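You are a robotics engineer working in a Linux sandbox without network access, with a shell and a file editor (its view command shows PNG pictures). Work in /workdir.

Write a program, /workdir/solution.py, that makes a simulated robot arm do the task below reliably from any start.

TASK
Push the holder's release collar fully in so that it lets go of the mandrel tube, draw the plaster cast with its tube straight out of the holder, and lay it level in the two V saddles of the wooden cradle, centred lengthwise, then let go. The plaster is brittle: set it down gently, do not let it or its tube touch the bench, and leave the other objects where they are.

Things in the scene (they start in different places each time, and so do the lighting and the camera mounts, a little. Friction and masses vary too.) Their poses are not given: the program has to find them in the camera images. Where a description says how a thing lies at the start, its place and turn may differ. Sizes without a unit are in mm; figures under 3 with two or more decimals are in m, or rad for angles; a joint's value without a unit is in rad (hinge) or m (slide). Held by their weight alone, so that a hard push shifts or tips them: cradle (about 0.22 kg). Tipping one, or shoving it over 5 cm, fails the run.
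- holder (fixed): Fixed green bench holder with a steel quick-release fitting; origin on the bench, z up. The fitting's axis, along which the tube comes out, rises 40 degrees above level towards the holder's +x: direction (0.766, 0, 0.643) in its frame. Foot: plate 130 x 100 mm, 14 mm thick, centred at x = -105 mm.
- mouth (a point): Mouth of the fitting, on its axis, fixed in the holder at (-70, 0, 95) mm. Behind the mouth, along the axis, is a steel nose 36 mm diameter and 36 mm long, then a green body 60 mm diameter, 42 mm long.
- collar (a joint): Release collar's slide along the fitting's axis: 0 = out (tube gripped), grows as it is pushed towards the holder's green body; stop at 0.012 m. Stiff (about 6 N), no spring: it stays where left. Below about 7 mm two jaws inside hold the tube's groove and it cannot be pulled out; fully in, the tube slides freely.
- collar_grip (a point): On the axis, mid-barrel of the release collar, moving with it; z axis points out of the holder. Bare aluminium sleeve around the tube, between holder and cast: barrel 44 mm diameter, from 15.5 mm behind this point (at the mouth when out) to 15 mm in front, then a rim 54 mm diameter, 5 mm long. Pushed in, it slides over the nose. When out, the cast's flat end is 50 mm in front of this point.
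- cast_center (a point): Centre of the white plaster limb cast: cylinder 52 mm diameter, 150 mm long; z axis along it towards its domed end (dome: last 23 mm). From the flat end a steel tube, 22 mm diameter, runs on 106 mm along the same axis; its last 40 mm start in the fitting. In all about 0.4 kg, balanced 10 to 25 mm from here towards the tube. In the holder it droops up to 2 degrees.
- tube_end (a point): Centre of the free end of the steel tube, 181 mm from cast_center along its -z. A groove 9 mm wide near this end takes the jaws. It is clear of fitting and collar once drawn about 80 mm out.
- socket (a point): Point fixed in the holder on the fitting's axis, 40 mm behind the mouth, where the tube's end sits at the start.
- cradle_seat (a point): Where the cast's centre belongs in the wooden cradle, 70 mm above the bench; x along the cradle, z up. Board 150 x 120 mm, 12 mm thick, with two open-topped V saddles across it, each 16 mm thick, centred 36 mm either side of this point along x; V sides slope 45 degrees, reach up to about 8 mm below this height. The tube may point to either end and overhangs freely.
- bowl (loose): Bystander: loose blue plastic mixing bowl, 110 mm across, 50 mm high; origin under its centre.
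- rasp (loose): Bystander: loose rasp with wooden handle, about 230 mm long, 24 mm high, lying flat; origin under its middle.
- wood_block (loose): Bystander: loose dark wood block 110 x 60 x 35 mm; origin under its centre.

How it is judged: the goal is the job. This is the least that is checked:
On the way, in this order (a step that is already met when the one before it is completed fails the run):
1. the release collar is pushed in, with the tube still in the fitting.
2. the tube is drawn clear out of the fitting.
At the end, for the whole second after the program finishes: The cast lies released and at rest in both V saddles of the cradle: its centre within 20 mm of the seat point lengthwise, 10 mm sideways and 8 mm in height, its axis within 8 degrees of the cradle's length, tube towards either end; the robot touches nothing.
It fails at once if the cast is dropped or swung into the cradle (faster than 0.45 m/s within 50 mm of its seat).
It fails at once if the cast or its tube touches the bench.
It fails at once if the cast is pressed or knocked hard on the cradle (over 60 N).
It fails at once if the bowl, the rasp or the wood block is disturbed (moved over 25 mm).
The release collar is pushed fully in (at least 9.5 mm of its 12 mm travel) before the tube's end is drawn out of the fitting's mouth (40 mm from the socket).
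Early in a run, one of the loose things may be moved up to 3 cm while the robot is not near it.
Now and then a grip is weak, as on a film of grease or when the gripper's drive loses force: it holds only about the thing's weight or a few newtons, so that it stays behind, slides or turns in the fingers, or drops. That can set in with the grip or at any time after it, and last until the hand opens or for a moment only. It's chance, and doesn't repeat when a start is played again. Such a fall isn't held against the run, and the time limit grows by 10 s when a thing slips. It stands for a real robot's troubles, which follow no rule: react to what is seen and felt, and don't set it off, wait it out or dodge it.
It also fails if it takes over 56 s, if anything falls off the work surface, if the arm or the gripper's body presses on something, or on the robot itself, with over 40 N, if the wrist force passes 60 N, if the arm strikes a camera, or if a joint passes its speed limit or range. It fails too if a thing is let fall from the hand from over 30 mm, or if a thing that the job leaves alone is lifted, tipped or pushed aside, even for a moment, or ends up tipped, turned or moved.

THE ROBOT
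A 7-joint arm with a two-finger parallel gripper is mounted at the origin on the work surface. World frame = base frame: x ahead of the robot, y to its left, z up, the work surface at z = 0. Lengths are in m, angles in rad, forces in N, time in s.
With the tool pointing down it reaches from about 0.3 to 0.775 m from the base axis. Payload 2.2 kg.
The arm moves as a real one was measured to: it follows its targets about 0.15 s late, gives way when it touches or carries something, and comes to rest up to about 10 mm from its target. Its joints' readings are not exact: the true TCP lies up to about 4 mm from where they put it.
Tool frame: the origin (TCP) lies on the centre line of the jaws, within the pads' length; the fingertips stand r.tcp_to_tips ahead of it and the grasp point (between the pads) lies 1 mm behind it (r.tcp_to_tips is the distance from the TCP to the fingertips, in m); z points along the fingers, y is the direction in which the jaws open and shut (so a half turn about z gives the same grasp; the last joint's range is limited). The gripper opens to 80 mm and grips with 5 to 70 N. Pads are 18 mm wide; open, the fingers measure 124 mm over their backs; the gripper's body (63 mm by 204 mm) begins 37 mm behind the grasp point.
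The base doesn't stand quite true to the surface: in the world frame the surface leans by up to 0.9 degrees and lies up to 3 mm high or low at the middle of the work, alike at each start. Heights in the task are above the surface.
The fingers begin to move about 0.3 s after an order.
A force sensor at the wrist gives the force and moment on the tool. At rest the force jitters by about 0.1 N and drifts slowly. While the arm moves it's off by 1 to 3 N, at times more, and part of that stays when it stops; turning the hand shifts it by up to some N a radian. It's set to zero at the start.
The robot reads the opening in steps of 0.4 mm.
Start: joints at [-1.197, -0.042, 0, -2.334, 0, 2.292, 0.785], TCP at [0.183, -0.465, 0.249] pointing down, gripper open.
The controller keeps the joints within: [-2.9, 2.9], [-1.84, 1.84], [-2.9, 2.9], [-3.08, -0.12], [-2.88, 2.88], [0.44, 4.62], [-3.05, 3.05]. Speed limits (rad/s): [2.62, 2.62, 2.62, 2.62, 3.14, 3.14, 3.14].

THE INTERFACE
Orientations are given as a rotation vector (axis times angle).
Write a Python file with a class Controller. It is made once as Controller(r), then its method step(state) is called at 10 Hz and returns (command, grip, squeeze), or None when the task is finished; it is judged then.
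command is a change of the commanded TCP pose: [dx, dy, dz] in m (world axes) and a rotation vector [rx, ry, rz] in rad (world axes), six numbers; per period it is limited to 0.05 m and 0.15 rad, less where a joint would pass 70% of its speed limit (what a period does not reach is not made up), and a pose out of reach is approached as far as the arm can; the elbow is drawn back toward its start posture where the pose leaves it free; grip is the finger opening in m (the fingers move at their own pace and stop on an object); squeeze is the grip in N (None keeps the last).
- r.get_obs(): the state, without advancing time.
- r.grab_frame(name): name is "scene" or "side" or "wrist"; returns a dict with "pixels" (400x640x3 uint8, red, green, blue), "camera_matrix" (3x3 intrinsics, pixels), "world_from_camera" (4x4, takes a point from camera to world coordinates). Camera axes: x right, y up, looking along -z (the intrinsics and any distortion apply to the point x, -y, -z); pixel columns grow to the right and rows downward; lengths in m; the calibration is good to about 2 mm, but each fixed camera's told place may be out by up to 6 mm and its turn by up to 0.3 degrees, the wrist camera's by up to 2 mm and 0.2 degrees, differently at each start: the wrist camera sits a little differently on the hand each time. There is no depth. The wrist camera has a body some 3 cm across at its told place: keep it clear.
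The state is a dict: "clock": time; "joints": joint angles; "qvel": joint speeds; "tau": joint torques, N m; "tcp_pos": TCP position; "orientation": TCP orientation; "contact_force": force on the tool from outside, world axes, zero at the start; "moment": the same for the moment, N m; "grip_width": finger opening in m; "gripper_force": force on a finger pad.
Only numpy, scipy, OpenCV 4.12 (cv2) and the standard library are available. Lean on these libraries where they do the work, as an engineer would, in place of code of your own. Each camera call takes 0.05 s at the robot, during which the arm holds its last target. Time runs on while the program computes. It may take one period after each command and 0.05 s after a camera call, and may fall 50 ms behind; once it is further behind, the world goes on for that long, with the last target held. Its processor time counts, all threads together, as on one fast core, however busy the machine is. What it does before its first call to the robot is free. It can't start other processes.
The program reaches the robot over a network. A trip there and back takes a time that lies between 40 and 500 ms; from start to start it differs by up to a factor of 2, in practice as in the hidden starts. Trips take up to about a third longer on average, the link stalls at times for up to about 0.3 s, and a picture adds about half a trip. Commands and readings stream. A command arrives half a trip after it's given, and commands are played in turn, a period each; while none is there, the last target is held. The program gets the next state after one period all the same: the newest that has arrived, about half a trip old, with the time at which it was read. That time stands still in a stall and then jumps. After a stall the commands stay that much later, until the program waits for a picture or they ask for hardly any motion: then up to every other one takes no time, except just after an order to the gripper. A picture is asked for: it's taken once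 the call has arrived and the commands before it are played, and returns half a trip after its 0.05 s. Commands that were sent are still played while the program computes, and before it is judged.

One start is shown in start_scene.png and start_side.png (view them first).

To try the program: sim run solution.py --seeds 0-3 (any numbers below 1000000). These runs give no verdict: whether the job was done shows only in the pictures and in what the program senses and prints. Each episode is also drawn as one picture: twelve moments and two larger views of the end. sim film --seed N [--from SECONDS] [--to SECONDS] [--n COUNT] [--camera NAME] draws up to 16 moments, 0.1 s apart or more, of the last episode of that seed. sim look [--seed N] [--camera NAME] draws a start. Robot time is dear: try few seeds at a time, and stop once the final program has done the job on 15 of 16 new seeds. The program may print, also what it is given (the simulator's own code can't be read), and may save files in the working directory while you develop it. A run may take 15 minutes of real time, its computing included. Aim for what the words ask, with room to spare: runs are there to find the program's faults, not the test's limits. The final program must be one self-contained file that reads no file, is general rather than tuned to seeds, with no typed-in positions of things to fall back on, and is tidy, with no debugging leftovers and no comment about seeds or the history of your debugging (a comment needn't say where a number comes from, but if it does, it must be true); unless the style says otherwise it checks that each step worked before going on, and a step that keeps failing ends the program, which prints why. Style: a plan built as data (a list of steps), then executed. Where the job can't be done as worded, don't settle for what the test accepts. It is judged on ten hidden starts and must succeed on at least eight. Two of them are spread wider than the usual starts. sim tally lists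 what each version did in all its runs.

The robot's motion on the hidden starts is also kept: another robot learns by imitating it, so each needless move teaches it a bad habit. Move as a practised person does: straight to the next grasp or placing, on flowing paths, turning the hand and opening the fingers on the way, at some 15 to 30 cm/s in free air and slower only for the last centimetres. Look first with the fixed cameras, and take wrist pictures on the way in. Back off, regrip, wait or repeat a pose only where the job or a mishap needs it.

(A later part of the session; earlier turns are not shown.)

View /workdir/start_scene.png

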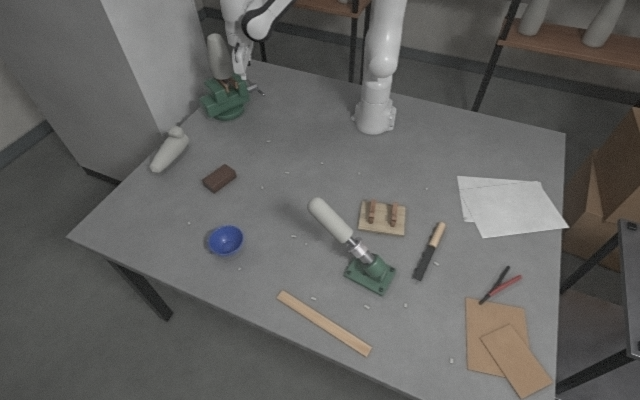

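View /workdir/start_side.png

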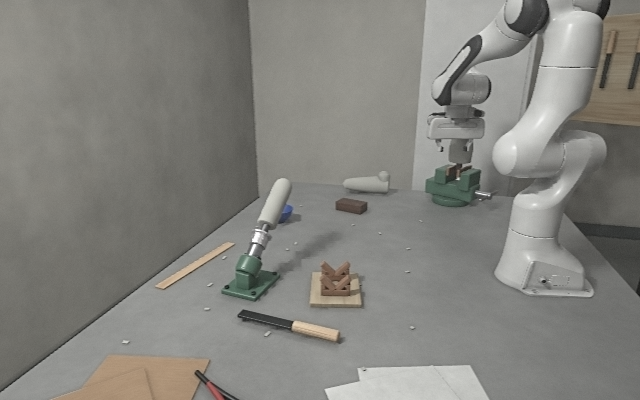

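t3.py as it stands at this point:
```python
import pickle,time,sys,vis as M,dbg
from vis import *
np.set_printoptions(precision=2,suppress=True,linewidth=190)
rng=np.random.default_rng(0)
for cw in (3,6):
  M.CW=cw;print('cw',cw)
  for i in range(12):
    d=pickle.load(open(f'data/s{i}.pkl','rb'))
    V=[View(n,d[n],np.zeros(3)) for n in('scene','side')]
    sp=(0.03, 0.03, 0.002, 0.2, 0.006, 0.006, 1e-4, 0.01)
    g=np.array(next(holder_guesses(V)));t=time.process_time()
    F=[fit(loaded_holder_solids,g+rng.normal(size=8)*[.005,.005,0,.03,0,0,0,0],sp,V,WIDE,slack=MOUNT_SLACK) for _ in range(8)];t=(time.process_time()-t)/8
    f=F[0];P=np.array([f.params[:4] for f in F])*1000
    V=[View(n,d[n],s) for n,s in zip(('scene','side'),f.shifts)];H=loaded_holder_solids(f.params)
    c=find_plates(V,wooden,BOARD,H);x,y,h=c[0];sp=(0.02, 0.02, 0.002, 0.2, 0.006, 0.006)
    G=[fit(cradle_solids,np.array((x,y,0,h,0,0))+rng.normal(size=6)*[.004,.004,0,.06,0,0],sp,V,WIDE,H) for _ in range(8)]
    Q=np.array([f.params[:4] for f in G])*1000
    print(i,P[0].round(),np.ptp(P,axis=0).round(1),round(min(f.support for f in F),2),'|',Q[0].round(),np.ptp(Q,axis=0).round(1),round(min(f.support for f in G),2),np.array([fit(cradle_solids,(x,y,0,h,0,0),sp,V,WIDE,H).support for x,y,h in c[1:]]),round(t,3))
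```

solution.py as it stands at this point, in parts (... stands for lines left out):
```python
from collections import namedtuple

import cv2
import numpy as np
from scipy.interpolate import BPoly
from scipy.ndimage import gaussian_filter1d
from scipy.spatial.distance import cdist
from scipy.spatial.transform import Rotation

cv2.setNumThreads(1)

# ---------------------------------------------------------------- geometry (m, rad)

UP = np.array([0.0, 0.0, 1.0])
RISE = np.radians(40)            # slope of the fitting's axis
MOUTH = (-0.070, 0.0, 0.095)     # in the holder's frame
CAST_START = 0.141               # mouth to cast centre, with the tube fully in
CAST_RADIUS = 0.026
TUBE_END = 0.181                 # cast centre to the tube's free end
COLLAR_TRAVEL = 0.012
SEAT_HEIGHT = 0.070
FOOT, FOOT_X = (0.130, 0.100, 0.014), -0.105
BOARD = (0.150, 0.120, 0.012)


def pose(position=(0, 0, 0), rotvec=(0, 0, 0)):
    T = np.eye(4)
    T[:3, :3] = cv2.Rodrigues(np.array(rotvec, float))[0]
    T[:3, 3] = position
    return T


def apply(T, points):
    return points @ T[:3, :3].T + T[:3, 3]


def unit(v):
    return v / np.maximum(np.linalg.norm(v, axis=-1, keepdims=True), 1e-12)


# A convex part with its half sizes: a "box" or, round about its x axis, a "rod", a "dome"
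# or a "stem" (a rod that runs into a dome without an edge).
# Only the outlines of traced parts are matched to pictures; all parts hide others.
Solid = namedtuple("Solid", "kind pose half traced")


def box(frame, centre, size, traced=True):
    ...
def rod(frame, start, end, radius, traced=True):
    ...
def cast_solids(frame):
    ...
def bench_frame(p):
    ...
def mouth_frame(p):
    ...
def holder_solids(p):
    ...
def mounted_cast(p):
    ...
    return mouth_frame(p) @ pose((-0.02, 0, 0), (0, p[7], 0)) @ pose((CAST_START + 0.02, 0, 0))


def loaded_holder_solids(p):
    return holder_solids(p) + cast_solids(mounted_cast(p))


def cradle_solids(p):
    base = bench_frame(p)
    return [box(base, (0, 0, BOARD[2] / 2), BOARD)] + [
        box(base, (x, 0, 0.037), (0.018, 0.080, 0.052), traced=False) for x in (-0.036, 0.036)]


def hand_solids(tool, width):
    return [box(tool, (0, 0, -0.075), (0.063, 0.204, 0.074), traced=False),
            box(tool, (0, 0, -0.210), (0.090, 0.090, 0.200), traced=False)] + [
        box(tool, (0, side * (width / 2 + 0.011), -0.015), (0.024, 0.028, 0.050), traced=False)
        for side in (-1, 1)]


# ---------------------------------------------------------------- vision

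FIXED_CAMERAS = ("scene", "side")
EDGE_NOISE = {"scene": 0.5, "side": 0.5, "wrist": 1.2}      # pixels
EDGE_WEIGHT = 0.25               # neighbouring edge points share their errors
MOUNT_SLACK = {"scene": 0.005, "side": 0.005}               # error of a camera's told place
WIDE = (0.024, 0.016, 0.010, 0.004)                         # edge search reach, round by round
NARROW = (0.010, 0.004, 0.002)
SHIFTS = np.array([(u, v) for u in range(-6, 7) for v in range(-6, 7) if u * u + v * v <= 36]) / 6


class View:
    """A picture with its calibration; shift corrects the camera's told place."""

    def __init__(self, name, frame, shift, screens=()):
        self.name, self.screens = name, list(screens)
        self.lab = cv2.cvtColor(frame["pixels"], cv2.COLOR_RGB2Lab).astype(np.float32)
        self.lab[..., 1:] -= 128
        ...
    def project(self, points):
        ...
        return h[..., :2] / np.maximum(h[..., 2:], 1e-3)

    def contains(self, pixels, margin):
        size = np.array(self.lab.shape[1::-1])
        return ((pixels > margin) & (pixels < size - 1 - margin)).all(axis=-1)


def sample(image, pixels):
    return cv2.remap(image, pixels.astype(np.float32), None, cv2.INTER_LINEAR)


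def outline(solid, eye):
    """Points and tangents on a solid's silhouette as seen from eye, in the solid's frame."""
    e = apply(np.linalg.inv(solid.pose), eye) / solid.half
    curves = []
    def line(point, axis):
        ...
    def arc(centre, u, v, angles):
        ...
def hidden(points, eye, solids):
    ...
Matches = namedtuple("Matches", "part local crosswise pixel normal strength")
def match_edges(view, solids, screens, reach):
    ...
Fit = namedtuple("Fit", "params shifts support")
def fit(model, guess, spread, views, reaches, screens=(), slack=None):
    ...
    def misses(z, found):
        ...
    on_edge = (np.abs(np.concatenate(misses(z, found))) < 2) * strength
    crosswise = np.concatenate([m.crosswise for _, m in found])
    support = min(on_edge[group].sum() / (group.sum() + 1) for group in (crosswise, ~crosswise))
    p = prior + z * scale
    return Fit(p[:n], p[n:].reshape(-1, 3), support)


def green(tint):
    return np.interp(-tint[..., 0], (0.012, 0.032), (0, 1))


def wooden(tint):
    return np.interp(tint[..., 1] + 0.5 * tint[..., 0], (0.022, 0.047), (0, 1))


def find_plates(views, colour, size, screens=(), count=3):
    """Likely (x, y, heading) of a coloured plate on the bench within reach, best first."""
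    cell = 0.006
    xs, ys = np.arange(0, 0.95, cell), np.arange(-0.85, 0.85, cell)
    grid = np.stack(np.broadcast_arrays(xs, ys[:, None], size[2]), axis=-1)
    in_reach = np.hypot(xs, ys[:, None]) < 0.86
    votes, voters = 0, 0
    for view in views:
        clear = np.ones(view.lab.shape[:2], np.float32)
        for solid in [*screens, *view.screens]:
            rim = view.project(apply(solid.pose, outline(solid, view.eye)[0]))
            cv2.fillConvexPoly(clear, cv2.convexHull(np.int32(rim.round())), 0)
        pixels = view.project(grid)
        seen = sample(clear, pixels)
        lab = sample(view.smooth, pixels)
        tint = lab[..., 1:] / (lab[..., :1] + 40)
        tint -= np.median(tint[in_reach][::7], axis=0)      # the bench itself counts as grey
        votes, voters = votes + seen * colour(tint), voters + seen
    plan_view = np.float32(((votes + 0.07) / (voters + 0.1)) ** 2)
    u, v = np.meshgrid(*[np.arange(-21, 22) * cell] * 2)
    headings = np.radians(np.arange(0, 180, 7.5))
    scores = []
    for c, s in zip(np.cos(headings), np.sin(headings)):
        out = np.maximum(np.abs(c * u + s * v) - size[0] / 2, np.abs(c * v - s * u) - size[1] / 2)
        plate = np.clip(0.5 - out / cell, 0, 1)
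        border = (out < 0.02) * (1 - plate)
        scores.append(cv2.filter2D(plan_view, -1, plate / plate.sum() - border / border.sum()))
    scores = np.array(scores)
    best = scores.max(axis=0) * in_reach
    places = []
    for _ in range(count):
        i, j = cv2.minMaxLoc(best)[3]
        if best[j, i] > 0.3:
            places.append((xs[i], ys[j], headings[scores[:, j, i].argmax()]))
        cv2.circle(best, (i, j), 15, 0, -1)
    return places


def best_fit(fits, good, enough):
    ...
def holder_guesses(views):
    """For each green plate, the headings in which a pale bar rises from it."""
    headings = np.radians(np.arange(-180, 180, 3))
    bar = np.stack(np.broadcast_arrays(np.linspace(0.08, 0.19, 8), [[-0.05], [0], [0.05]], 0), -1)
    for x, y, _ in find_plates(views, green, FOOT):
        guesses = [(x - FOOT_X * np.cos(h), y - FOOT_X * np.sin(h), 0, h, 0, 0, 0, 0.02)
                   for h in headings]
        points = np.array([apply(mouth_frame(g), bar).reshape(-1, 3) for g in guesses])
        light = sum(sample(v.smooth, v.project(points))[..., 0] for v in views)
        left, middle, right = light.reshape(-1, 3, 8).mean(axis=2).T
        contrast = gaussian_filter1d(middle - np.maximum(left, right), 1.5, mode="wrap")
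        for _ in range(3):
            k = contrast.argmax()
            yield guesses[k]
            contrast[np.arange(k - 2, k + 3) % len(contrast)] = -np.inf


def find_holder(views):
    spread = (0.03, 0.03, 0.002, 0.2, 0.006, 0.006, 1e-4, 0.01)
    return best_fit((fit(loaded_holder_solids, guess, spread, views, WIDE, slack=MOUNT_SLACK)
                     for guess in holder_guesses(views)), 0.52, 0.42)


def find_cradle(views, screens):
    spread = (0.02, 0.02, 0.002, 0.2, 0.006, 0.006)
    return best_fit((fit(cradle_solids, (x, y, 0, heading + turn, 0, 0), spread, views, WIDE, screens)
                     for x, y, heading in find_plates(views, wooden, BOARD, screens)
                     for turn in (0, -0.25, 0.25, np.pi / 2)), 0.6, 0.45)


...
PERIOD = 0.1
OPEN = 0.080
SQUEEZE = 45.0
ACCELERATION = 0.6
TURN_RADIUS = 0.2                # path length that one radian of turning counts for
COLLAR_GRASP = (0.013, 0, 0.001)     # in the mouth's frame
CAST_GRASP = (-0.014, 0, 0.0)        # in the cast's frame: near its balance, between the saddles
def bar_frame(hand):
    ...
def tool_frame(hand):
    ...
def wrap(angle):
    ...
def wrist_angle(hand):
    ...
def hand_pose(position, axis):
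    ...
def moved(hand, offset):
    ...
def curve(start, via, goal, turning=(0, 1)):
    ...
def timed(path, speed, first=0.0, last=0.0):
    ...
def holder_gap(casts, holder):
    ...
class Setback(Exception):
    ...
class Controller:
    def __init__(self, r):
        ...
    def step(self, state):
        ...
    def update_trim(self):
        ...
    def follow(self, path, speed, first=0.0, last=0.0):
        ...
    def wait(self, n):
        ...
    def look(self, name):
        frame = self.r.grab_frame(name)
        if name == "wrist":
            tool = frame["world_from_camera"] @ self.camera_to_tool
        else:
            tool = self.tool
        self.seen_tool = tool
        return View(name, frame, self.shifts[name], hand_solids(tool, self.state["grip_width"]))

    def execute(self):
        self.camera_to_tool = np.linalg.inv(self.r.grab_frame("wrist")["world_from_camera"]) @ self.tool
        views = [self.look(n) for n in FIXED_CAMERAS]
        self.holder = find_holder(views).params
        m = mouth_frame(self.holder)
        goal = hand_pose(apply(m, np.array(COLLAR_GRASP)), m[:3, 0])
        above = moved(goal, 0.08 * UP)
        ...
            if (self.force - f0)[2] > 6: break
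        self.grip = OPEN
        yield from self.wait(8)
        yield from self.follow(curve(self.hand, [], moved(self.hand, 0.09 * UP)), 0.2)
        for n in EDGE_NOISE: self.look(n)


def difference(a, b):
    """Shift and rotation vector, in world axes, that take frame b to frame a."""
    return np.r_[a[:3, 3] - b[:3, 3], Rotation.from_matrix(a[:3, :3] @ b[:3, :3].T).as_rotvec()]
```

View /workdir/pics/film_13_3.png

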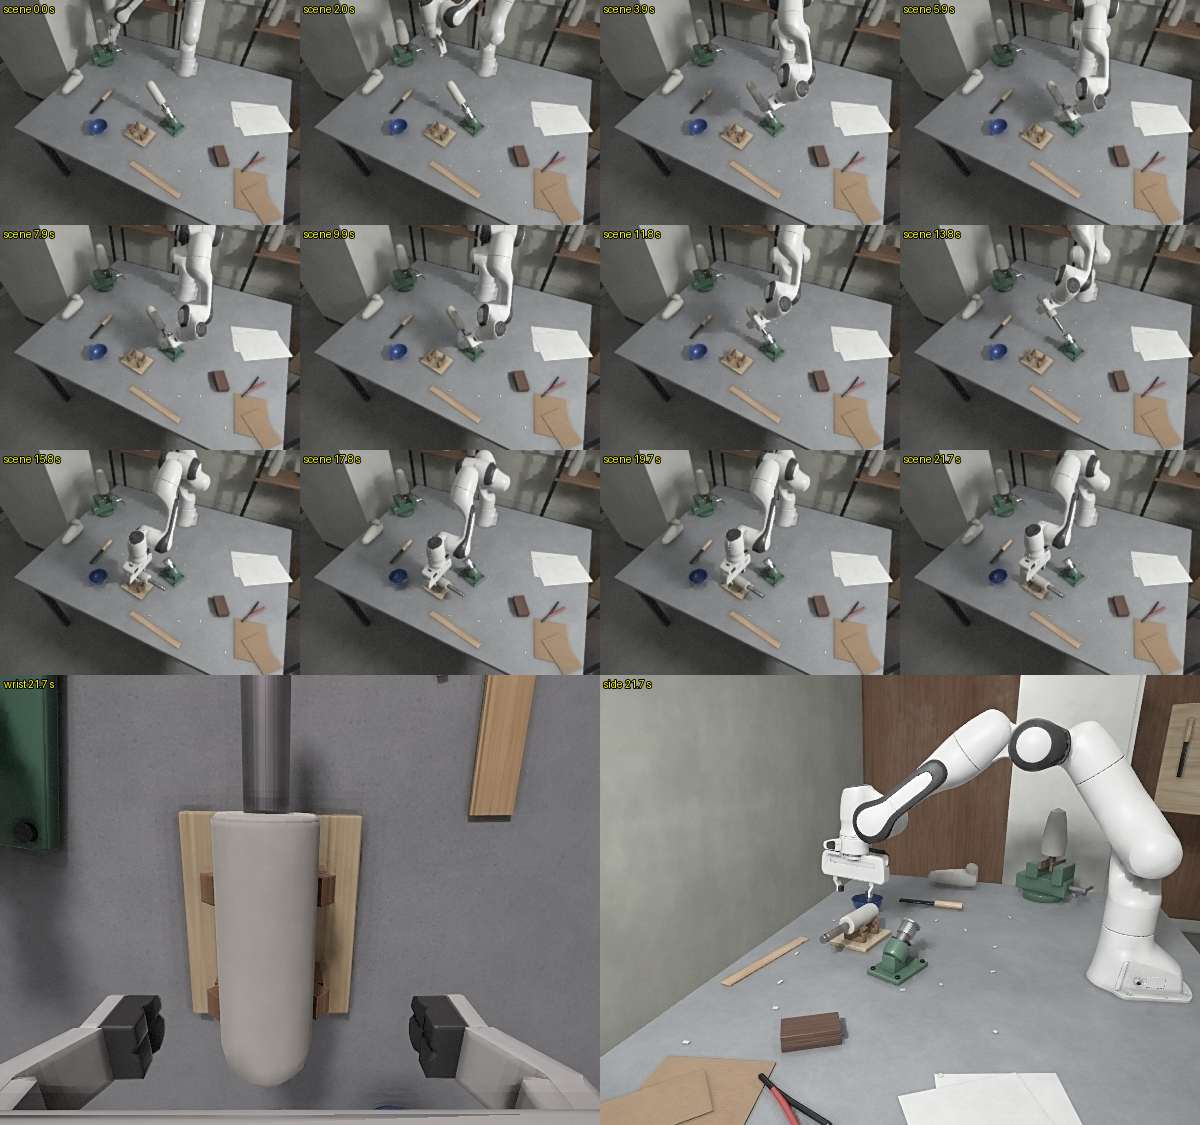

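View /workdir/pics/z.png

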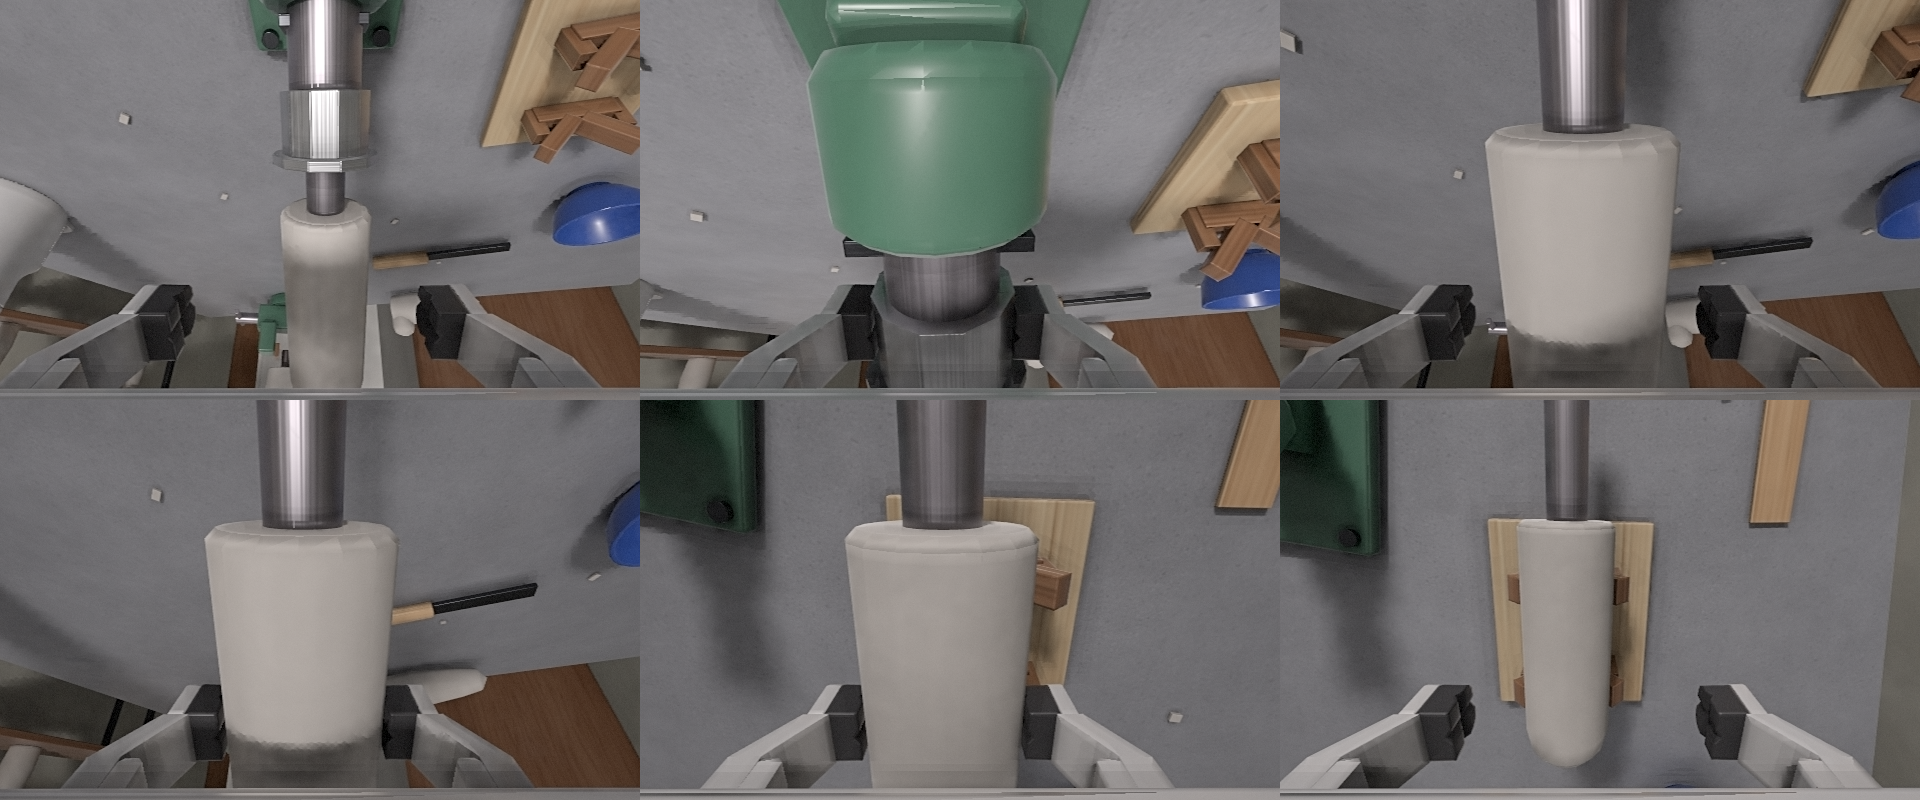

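```bash
cd /workdir; cat > kin.py <<'E'
import numpy as np
from vis import pose
LINKS=((0,.333,0),(0,0,-1),(0,.316,1),(.0825,0,1),(-.0825,.384,-1),(0,0,1),(.088,0,1))
def frames(q):
    T=np.eye(4);o=[]
    for (a,d,t),x in zip(LINKS,q):
        T=T@pose((a,0,0),(t*np.pi/2,0,0))@pose((0,0,d),(0,0,x));o.append(T)
    return np.array(o)
def jac(q,p):
    F=frames(q);z=F[:,:3,2];return np.c_[np.cross(z,p-F[:,:3,3]),z].T
E
cat > idn.py <<'E'
import sys,dbg,cv2,numpy as np,solution as M,kin
np.set_printoptions(precision=4,suppress=True,linewidth=200)
L,F,S=dbg.load(3)
for k in(0,50,150):
    st=L[k][0];E=np.linalg.inv(kin.frames(st['joints'])[-1])@M.pose(st['tcp_pos'],st['orientation']);print(E[:3].ravel(),st['joints'])
Q=[];
for st,h,t,g in L:
    T=M.pose(rotvec=t[3:])@M.tool_frame(h);T[:3,3]=h[:3]+t[:3]
    Q.append(T)
D=[]
for k in range(2,len(L)):
    q=L[k][0]['joints'].copy()
    for _ in range(5):
        X=kin.frames(q)[-1]@E;q+=np.linalg.pinv(kin.jac(q,X[:3,3]))@M.difference(Q[k-2],X)
    D.append((q-L[k][0]['joints'],L[k][0]['qvel']))
D=np.array(D);ims=[]
for j in range(7):
    v=D[:,1,j];m=abs(v)>.02;c=np.linalg.lstsq(np.c_[v,np.sign(v),v*0+1][m],D[m,0,j],rcond=None)[0];print(j,c)
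    im=np.full((180,1600,3),255,np.uint8);cv2.line(im,(0,90),(1600,90),(200,200,200))
    for y in(50,130):cv2.line(im,(0,y),(1600,y),(230,230,230))
    t=np.array([l[0]['clock'] for l in L[2:]])*80
    for y,col in(((D[:,0,j]-c[0]*v)*4000,(0,0,255)),(v*500,(255,0,0))):cv2.polylines(im,[np.int32(np.c_[t,90-y])],False,col)
    ims.append(im)
dbg.tile(ims,1,'pics/z.png')
E
python3 idn.py
```

View /workdir/pics/z.png

```text
[ 0.7071  0.7071 -0.     -0.     -0.7071  0.7071 -0.     -0.     -0.      0.      1.      0.2112] [-1.1971 -0.0426  0.0001 -2.3373  0.      2.2922  0.7854]
[ 0.7071  0.7071  0.      0.     -0.7071  0.7071 -0.     -0.     -0.      0.      1.      0.2112] [ 0.267   0.5075  0.0427 -1.9795 -0.6161  1.9349  0.2899]
[ 0.7071  0.7071  0.      0.     -0.7071  0.7071 -0.     -0.     -0.      0.      1.      0.2112] [-0.0116  0.7163 -0.0379 -1.6436  0.0528  2.3627 -0.6884]
0 [ 0.1143 -0.0025 -0.0035]
1 [0.1791 0.0163 0.0001]
2 [ 0.1221 -0.0042  0.0121]
3 [0.2177 0.0128 0.0014]
4 [ 0.1771  0.0151 -0.0124]
5 [ 0.0988  0.0291 -0.0133]
6 [ 0.1928  0.011  -0.0069]
```

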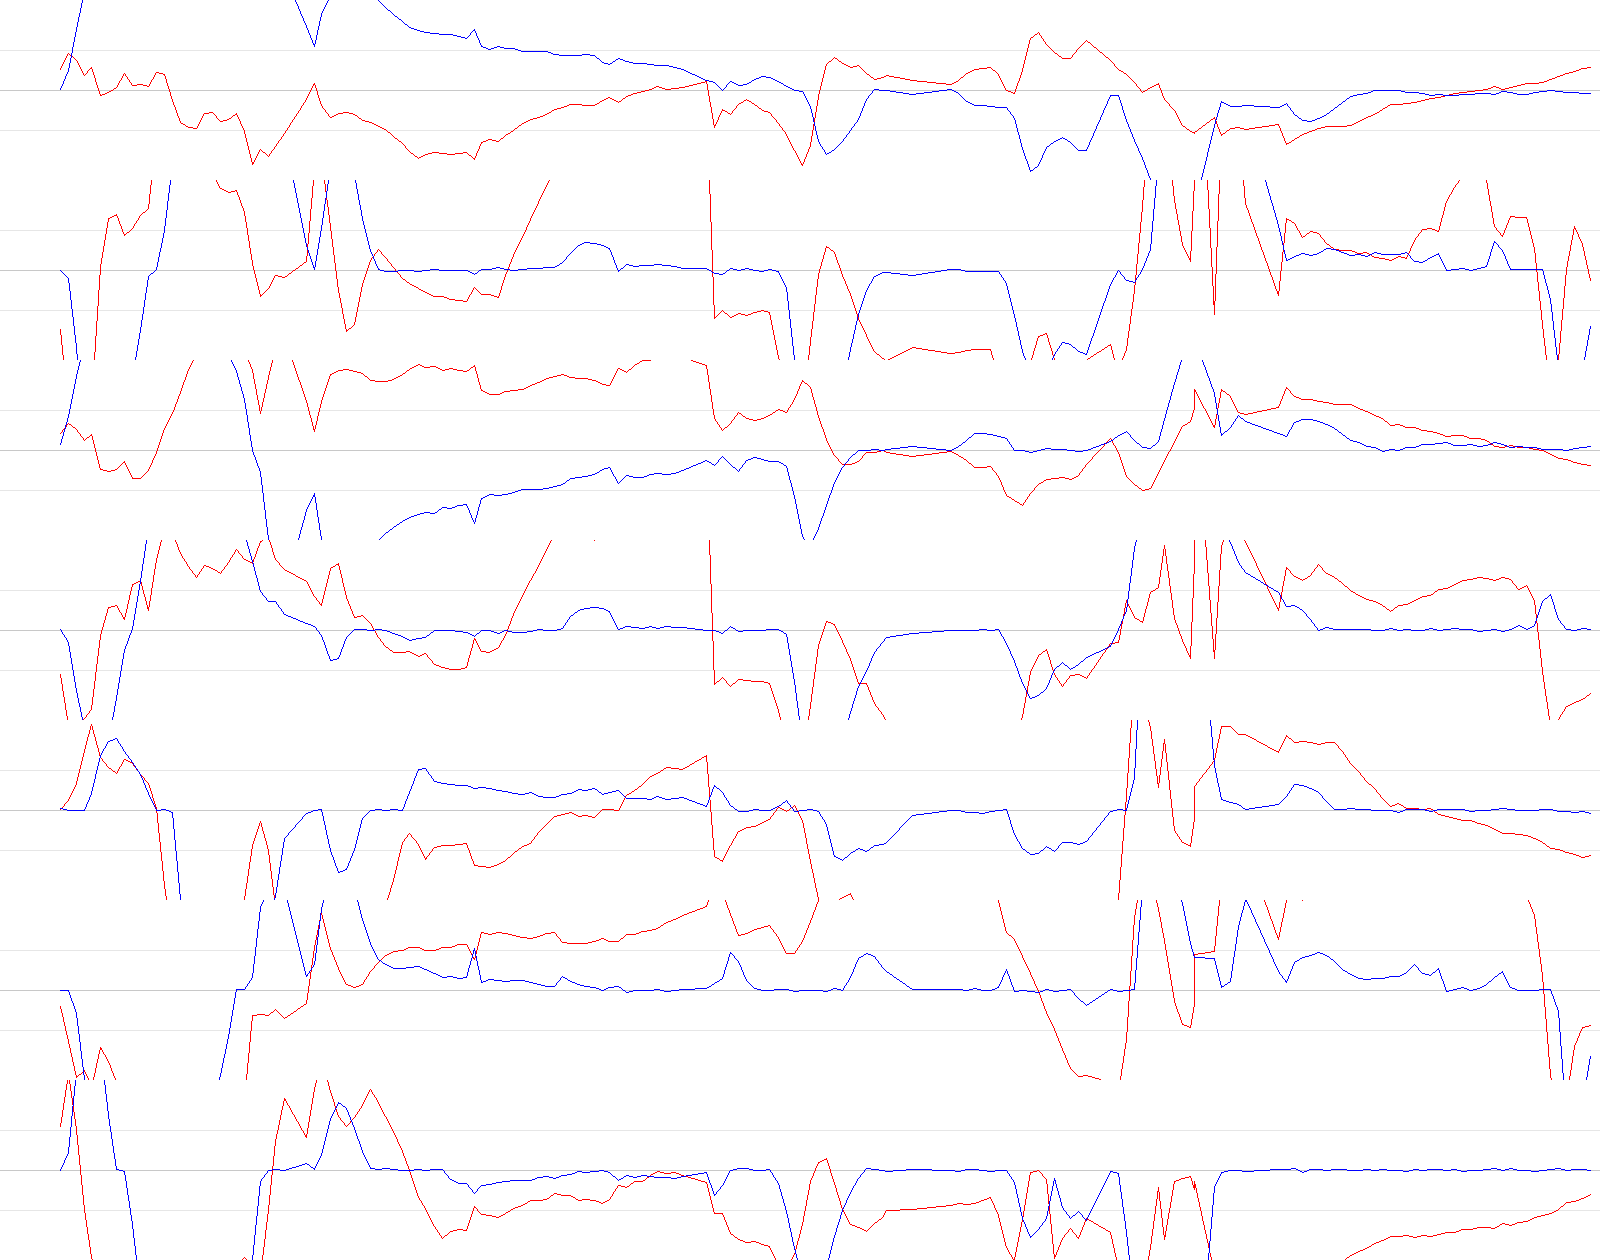

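```bash
cd /workdir; python3 - <<'E'
s=open('vis.py').read()
s='''"""Unlock the holder, draw the plaster cast out and lay it in the cradle.

Things are found by colour in the fixed cameras, then located by fitting the outlines of simple
solids to the pictures' edges. The job is the list PLAN at the end of the file. Each step checks
its own result, and a setback replaces the rest of the plan by one of the lists in REMEDIES.
"""
'''+s
s=s.replace("import namedtuple","import Counter, namedtuple").replace("from scipy.spatial.distance import cdist\n","")
s=s.replace("from scipy.interpolate import BPoly\nfrom scipy.ndimage import gaussian_filter1d\n","from scipy import ndimage\nfrom scipy.interpolate import BPoly\n").replace("= gaussian_filter1d","= ndimage.gaussian_filter1d")
s=s.replace('''BOARD = (0.150, 0.120, 0.012)
''','''BOARD = (0.150, 0.120, 0.012)
# The arm's modified Denavit-Hartenberg table: a, d, and the twist in quarter turns.
LINKS = ((0, 0.333, 0), (0, 0, -1), (0, 0.316, 1), (0.0825, 0, 1), (-0.0825, 0.384, -1),
         (0, 0, 1), (0.088, 0, 1))
''')
s=s.replace('''# A convex part''','''def difference(a, b):
    """Shift and rotation vector, in world axes, that take frame b to frame a."""
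    return np.r_[a[:3, 3] - b[:3, 3], Rotation.from_matrix(a[:3, :3] @ b[:3, :3].T).as_rotvec()]


def bearing(axis):
    """Heading and pitch of a unit vector."""
    return np.arctan2(axis[1], axis[0]), np.arcsin(np.clip(axis[2], -1, 1))


def bar_frame(p):
    """Frame with a level y axis, from x, y, z and the heading and pitch of its x axis."""
    return pose(p[:3], (0, 0, p[3])) @ pose(rotvec=(0, -p[4], 0))


def joint_frames(joints):
    frames = [np.eye(4)]
    for (a, d, twist), q in zip(LINKS, joints):
        link = pose((a, 0, 0), (twist * np.pi / 2, 0, 0)) @ pose((0, 0, d), (0, 0, q))
        frames.append(frames[-1] @ link)
    return np.array(frames[1:])


# A convex part''')
a=s.index("def cradle_solids");b=s.index("# ---------------------------------------------------------------- vision")
s=s[:a]+'''def cradle_solids(p):
    base = bench_frame(p)
    solids = [box(base, (0, 0, BOARD[2] / 2), BOARD)]
    for x in (-0.036, 0.036):
        vee = base @ pose((x, 0, SEAT_HEIGHT - CAST_RADIUS * np.sqrt(2)), (np.pi / 4, 0, 0))
        solids += [box(vee, (0, 0.020, -0.005), (0.016, 0.040, 0.010)),
                   box(vee, (0, -0.005, 0.020), (0.016, 0.010, 0.040)),
                   box(base, (x, 0, 0.021), (0.016, 0.076, 0.018))]
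    return solids


def hand_solids(tool, width):
    fingers = [box(tool, (0, side * (width / 2 + 0.012), -0.015), (0.024, 0.028, 0.050), False)
               for side in (-1, 1)]
    return fingers + [box(tool, (0, 0, -0.073), (0.066, 0.204, 0.074), False)]


def arm_solids(joints, tool):
    """Rough shapes of the forearm, the wrist and the wrist camera."""
    corners = [*joint_frames(joints)[[3, 5, 6], :3, 3], apply(tool, -0.1 * UP)]
    links = [rod(bar_frame((*a, *bearing(unit(b - a)))), -0.05, np.linalg.norm(b - a), 0.06, False)
             for a, b in zip(corners, corners[1:])]
    return links + [box(tool, (0.06, 0, -0.09), (0.06, 0.05, 0.04), False)]


'''+s[b:]
a=s.index("def green");b=s.index("def find_plates")
s=s[:a]+'''def green(tint):
    return np.interp(-tint[..., 1], (0.012, 0.032), (0, 1))


def wooden(tint):
    return np.interp(tint[..., 2] + 0.5 * tint[..., 1], (0.022, 0.047), (0, 1))


def plaster(tint):
    warmth = tint[..., 2] + 0.5 * tint[..., 1]
    return (tint[..., 0] / 0.2 + warmth / 0.015 > 1) & (warmth < 0.04) & (tint[..., 1] > -0.025)


'''+s[b:]
s=s.replace('''        lab = sample(view.smooth, pixels)
        tint = lab[..., 1:] / (lab[..., :1] + 40)
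        tint -= np.median(tint[in_reach][::7], axis=0)      # the bench itself counts as grey
        votes, voters = votes + seen * colour(tint), voters + seen
''','''        votes, voters = votes + seen * colour(view.tint(pixels)), voters + seen
''')
s=s.replace('''

def sample(''','''
    def tint(self, pixels):
        """Lightness, redness and yellowness, compared with the bench in front of the robot."""
        def measure(at):
            lab = sample(self.smooth, at)
            light = lab[..., :1] + 40
            return np.concatenate([np.log(light), lab[..., 1:] / light], axis=-1)

        bench = grid_of(np.linspace(0.3, 0.8, 20), np.linspace(-0.4, 0.4, 20), 0)
        return measure(pixels) - np.median(measure(self.project(bench)), axis=(0, 1))


def grid_of(xs, ys, z):
    return np.stack(np.broadcast_arrays(xs, np.array(ys)[:, None], z), axis=-1)


def sample(''')
s=s.replace("np.stack(np.broadcast_arrays(xs, ys[:, None], size[2]), axis=-1)","grid_of(xs, ys, size[2])")
s=s.replace("np.stack(np.broadcast_arrays(np.linspace(0.08, 0.19, 8), [[-0.05], [0], [0.05]], 0), -1)","grid_of(np.linspace(0.08, 0.19, 8), (-0.05, 0, 0.05), 0)")
a=s.index("def find_cradle")
s=s[:a]+'''def find_cradle(views, screens, last=None):
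    """Search the bench for the cradle; if it was seen before, only near that place."""
    def fits():
        places = find_plates([v for v in views if v.name in FIXED_CAMERAS], wooden, BOARD, screens)
        if last is not None:
            places = [p for p in places if np.hypot(*(p[:2] - last[:2])) < 0.07] + [last[[0, 1, 3]]]
        for x, y, heading in places:
            for turn in (0, -0.25, 0.25, np.pi / 2):
                yield fit(cradle_solids, (x, y, 0, heading + turn, 0, 0),
                          (0.02, 0.02, 0.003, 0.2, 0.006, 0.006), views, WIDE, screens)

    return best_fit(fits(), 0.58, 0.45)


def locate_cast(guesses, views, screens, in_hand=False, reaches=WIDE, enough=0.45):
    """The cast's frame, fitted from each guessed frame in turn, or None."""
    spread = (0.02, 0.002, 0.01, 0.2, 0.01) if in_hand else (0.02, 0.02, 0.01, 0.1, 0.2)

    def fit_from(guess):
        def frame(p):
            return guess @ pose(p[:3], (0, p[3], p[4]))

        found = fit(lambda p: cast_solids(frame(p)), np.zeros(5), spread, views, reaches, screens)
        return found._replace(params=frame(found.params))

    best = best_fit(map(fit_from, guesses), 0.6, enough)
    return best.params if best else None


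def cast_guesses(views, near):
    """Frames, both ways round, of cast-sized volumes that look like plaster from every view."""
    plane = np.arange(0.1, 0.9, 0.01), np.arange(-0.6, 0.6, 0.01)
    grid = np.array([grid_of(*plane, z) for z in np.arange(0.015, 0.26, 0.01)])
    flat = grid.reshape(len(grid), -1, 3)
    pale = np.all([plaster(v.tint(v.project(flat))) for v in views], axis=0)
    labels, _ = ndimage.label(ndimage.binary_opening(pale.reshape(grid.shape[:3]), np.ones((2, 2, 2))))
    sizes = np.bincount(labels.ravel())
    blobs = [grid[labels == k] for k in np.flatnonzero((sizes > 50) & (sizes < 1500))]
    for blob in sorted(blobs, key=lambda b: np.linalg.norm(b.mean(axis=0) - near))[:3]:
        centre = blob.mean(axis=0)
        axis = np.linalg.svd(blob - centre, full_matrices=False)[2][0]
        for slide, turn in ((0, 0), (0.025, 0), (0, 0.25), (0, -0.25)):
            for way in (1, -1):
                yield bar_frame((*centre, *bearing(way * axis))) @ pose((slide, 0, 0), (0, 0, turn))
'''
open('vis.py','w').write(s)
E
cat > t4.py <<'E'
import pickle,time,vis as M,dbg
from vis import *
np.set_printoptions(precision=3,suppress=True,linewidth=190)
L,F,S=dbg.load(3);s=S[-1];ims=[]
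W=[f for n,k,f,st in F[1:] if n=='wrist']
for j in (0,1,4,5):
    f=W[j];tool=f['world_from_camera']@s['camera_to_tool'];v=View('wrist',f,np.zeros(3),hand_solids(tool,.08 if j in(0,5) else .05))
    if j<2: H=loaded_holder_solids(s['holder'])
    else:
        g=tool@np.diag([-1.,1,-1,1])@pose((.014,0,0)) if j==4 else bench_frame(s['cradle'])@pose((0,0,.07),(0,0,np.pi))
        c=locate_cast([g],[v],[],j==4,enough=0);print(np.linalg.inv(g)@c);H=cast_solids(c)
    c=fit(cradle_solids,s['cradle'],(.01,.01,.003,.05,.006,.006),[v],WIDE,H);print(c)
    ims.append(dbg.draw(M,f,v,H+cradle_solids(c.params),k=2)[:,400:])
dbg.tile(ims,2,'pics/z.png')
for i in range(12):
    d=pickle.load(open(f'data/s{i}.pkl','rb'));V=[View(n,d[n],np.zeros(3)) for n in('scene','side')];h=find_holder(V);V=[View(n,d[n],x) for n,x in zip(('scene','side'),h.shifts)]
    m=mounted_cast(h.params);t=time.process_time();G=list(cast_guesses(V,m[:3,3]));c=locate_cast(G,V,holder_solids(h.params))
    print(i,len(G),G and (np.linalg.inv(m)@G[0])[:3,[3,0]].T.ravel(),None if c is None else (np.linalg.inv(m)@c)[:3,[3,0]].T.ravel(),round(time.process_time()-t,2))
E
export OPENBLAS_NUM_THREADS=1; python3 t4.py; sed -i 's/for cw in (3,6)/for cw in (5,)/' t3.py; python3 t3.py | cut -d'|' -f2
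```

View /workdir/pics/z.png

```text
Fit(params=array([ 0.688, -0.045,  0.002,  1.402,  0.001, -0.002]), shifts=array([[-0.,  0.,  0.]]), support=np.float64(0.7223194317939954))
Fit(params=array([ 0.688, -0.042,  0.003,  1.405,  0.005,  0.   ]), shifts=array([[-0., -0.,  0.]]), support=np.float64(0.8172528136010263))
[[ 1.     0.004 -0.015  0.   ]
 [-0.004  1.     0.     0.001]
 [ 0.015  0.     1.    -0.001]
 [ 0.     0.     0.     1.   ]]
Fit(params=array([ 0.686, -0.045,  0.005,  1.402,  0.002,  0.001]), shifts=array([[-0.,  0.,  0.]]), support=np.float64(0.8132394707721212))
[[ 0.999  0.029 -0.026 -0.002]
 [-0.029  1.     0.     0.002]
 [ 0.026  0.     1.    -0.002]
 [ 0.     0.     0.     1.   ]]
Fit(params=array([ 0.684, -0.046,  0.001,  1.371,  0.002,  0.   ]), shifts=array([[-0.,  0.,  0.]]), support=np.float64(0.8114138422785578))
0 24 [ 0.001  0.01   0.034  0.476 -0.403 -0.781] None 0.45
1 24 [ 0.008  0.007  0.007 -0.998 -0.013  0.062] [ 0.     0.     0.     0.999  0.013 -0.032] 0.07
2 24 [-0.004 -0.002  0.004 -1.     0.015  0.014] [-0.001 -0.001 -0.001  1.    -0.009 -0.013] 0.07
3 24 [ 0.002 -0.005  0.004  0.985 -0.085 -0.153] [-0.001  0.001  0.003  0.998 -0.027 -0.064] 0.05
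4 24 [ 0.007  0.003  0.01  -0.974 -0.114 -0.197] [-0.001 -0.    -0.     1.     0.002 -0.001] 0.07
5 24 [ 0.015 -0.006 -0.009  0.847 -0.222 -0.483] [ 0.447 -0.108 -0.313 -0.234  0.415  0.879] 0.42
6 24 [-0.009 -0.003  0.01  -0.998  0.033  0.056] [-0.     0.     0.     1.     0.001 -0.018] 0.07
7 24 [ 0.003 -0.002  0.01  -0.993 -0.084 -0.08 ] [-0.001  0.     0.     1.    -0.002 -0.013] 0.4
8 24 [ 0.007  0.001  0.014 -0.965 -0.16  -0.207] [-0.001 -0.001 -0.002  0.996  0.055  0.076] 0.07
9 16 [-0.001  0.001  0.006 -0.998  0.02   0.052] [-0.001 -0.     0.002  0.998  0.011 -0.066] 0.08
10 24 [-0.002 -0.002  0.004 -0.998 -0.014  0.055] [-0.    -0.001 -0.     1.    -0.011 -0.019] 0.08
11 16 [0.006 0.    0.021 0.949 0.081 0.306] [-0.     0.002  0.007  0.991  0.029  0.133] 0.3
cw 5
 [ 477.   62.   -0. 1697.] [0. 0. 0. 1.] 0.72 [0.13 0.3 ] 0.039
 [ 712.   24.   -1. 1532.] [0.4 0.2 0.4 1.6] 0.72 [0.28 0.12] 0.038
 [ 547.   -4.    3. 1350.] [0.7 0.4 0.5 7.3] 0.47 [0.21 0.16] 0.039
 [ 666.  -35.    0. 1395.] [0.1 0.2 0.1 1.5] 0.69 [0.14 0.23] 0.039
 [ 457.  -40.    1. 1409.] [0.  0.1 0.  1.1] 0.62 [0.22 0.16] 0.039
 [ 708.   77.   -2. 1342.] [0.  0.  0.  1.2] 0.67 [0.16 0.29] 0.039
 [ 427.  162.   -2. 1490.] [0.4 0.1 0.3 3.7] 0.68 [0.17 0.14] 0.039
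 [ 688.  164.   -2. 1737.] [0.1 0.  0.1 1. ] 0.64 [0.17 0.28] 0.04
 [ 423.   15.    0. 1504.] [0.1 0.  0.1 1.1] 0.68 [0.16 0.09] 0.041
 [ 562.  -66.   -0. 1790.] [0.  0.  0.1 0.9] 0.68 [0.18 0.13] 0.041
 [ 484.  -25.    1. 1751.] [0.1 0.  0.2 0.9] 0.65 [0.19 0.28] 0.037
 [ 500.   33.    0. 1376.] [0.  0.1 0.  2.4] 0.72 [0.23 0.15] 0.038
```

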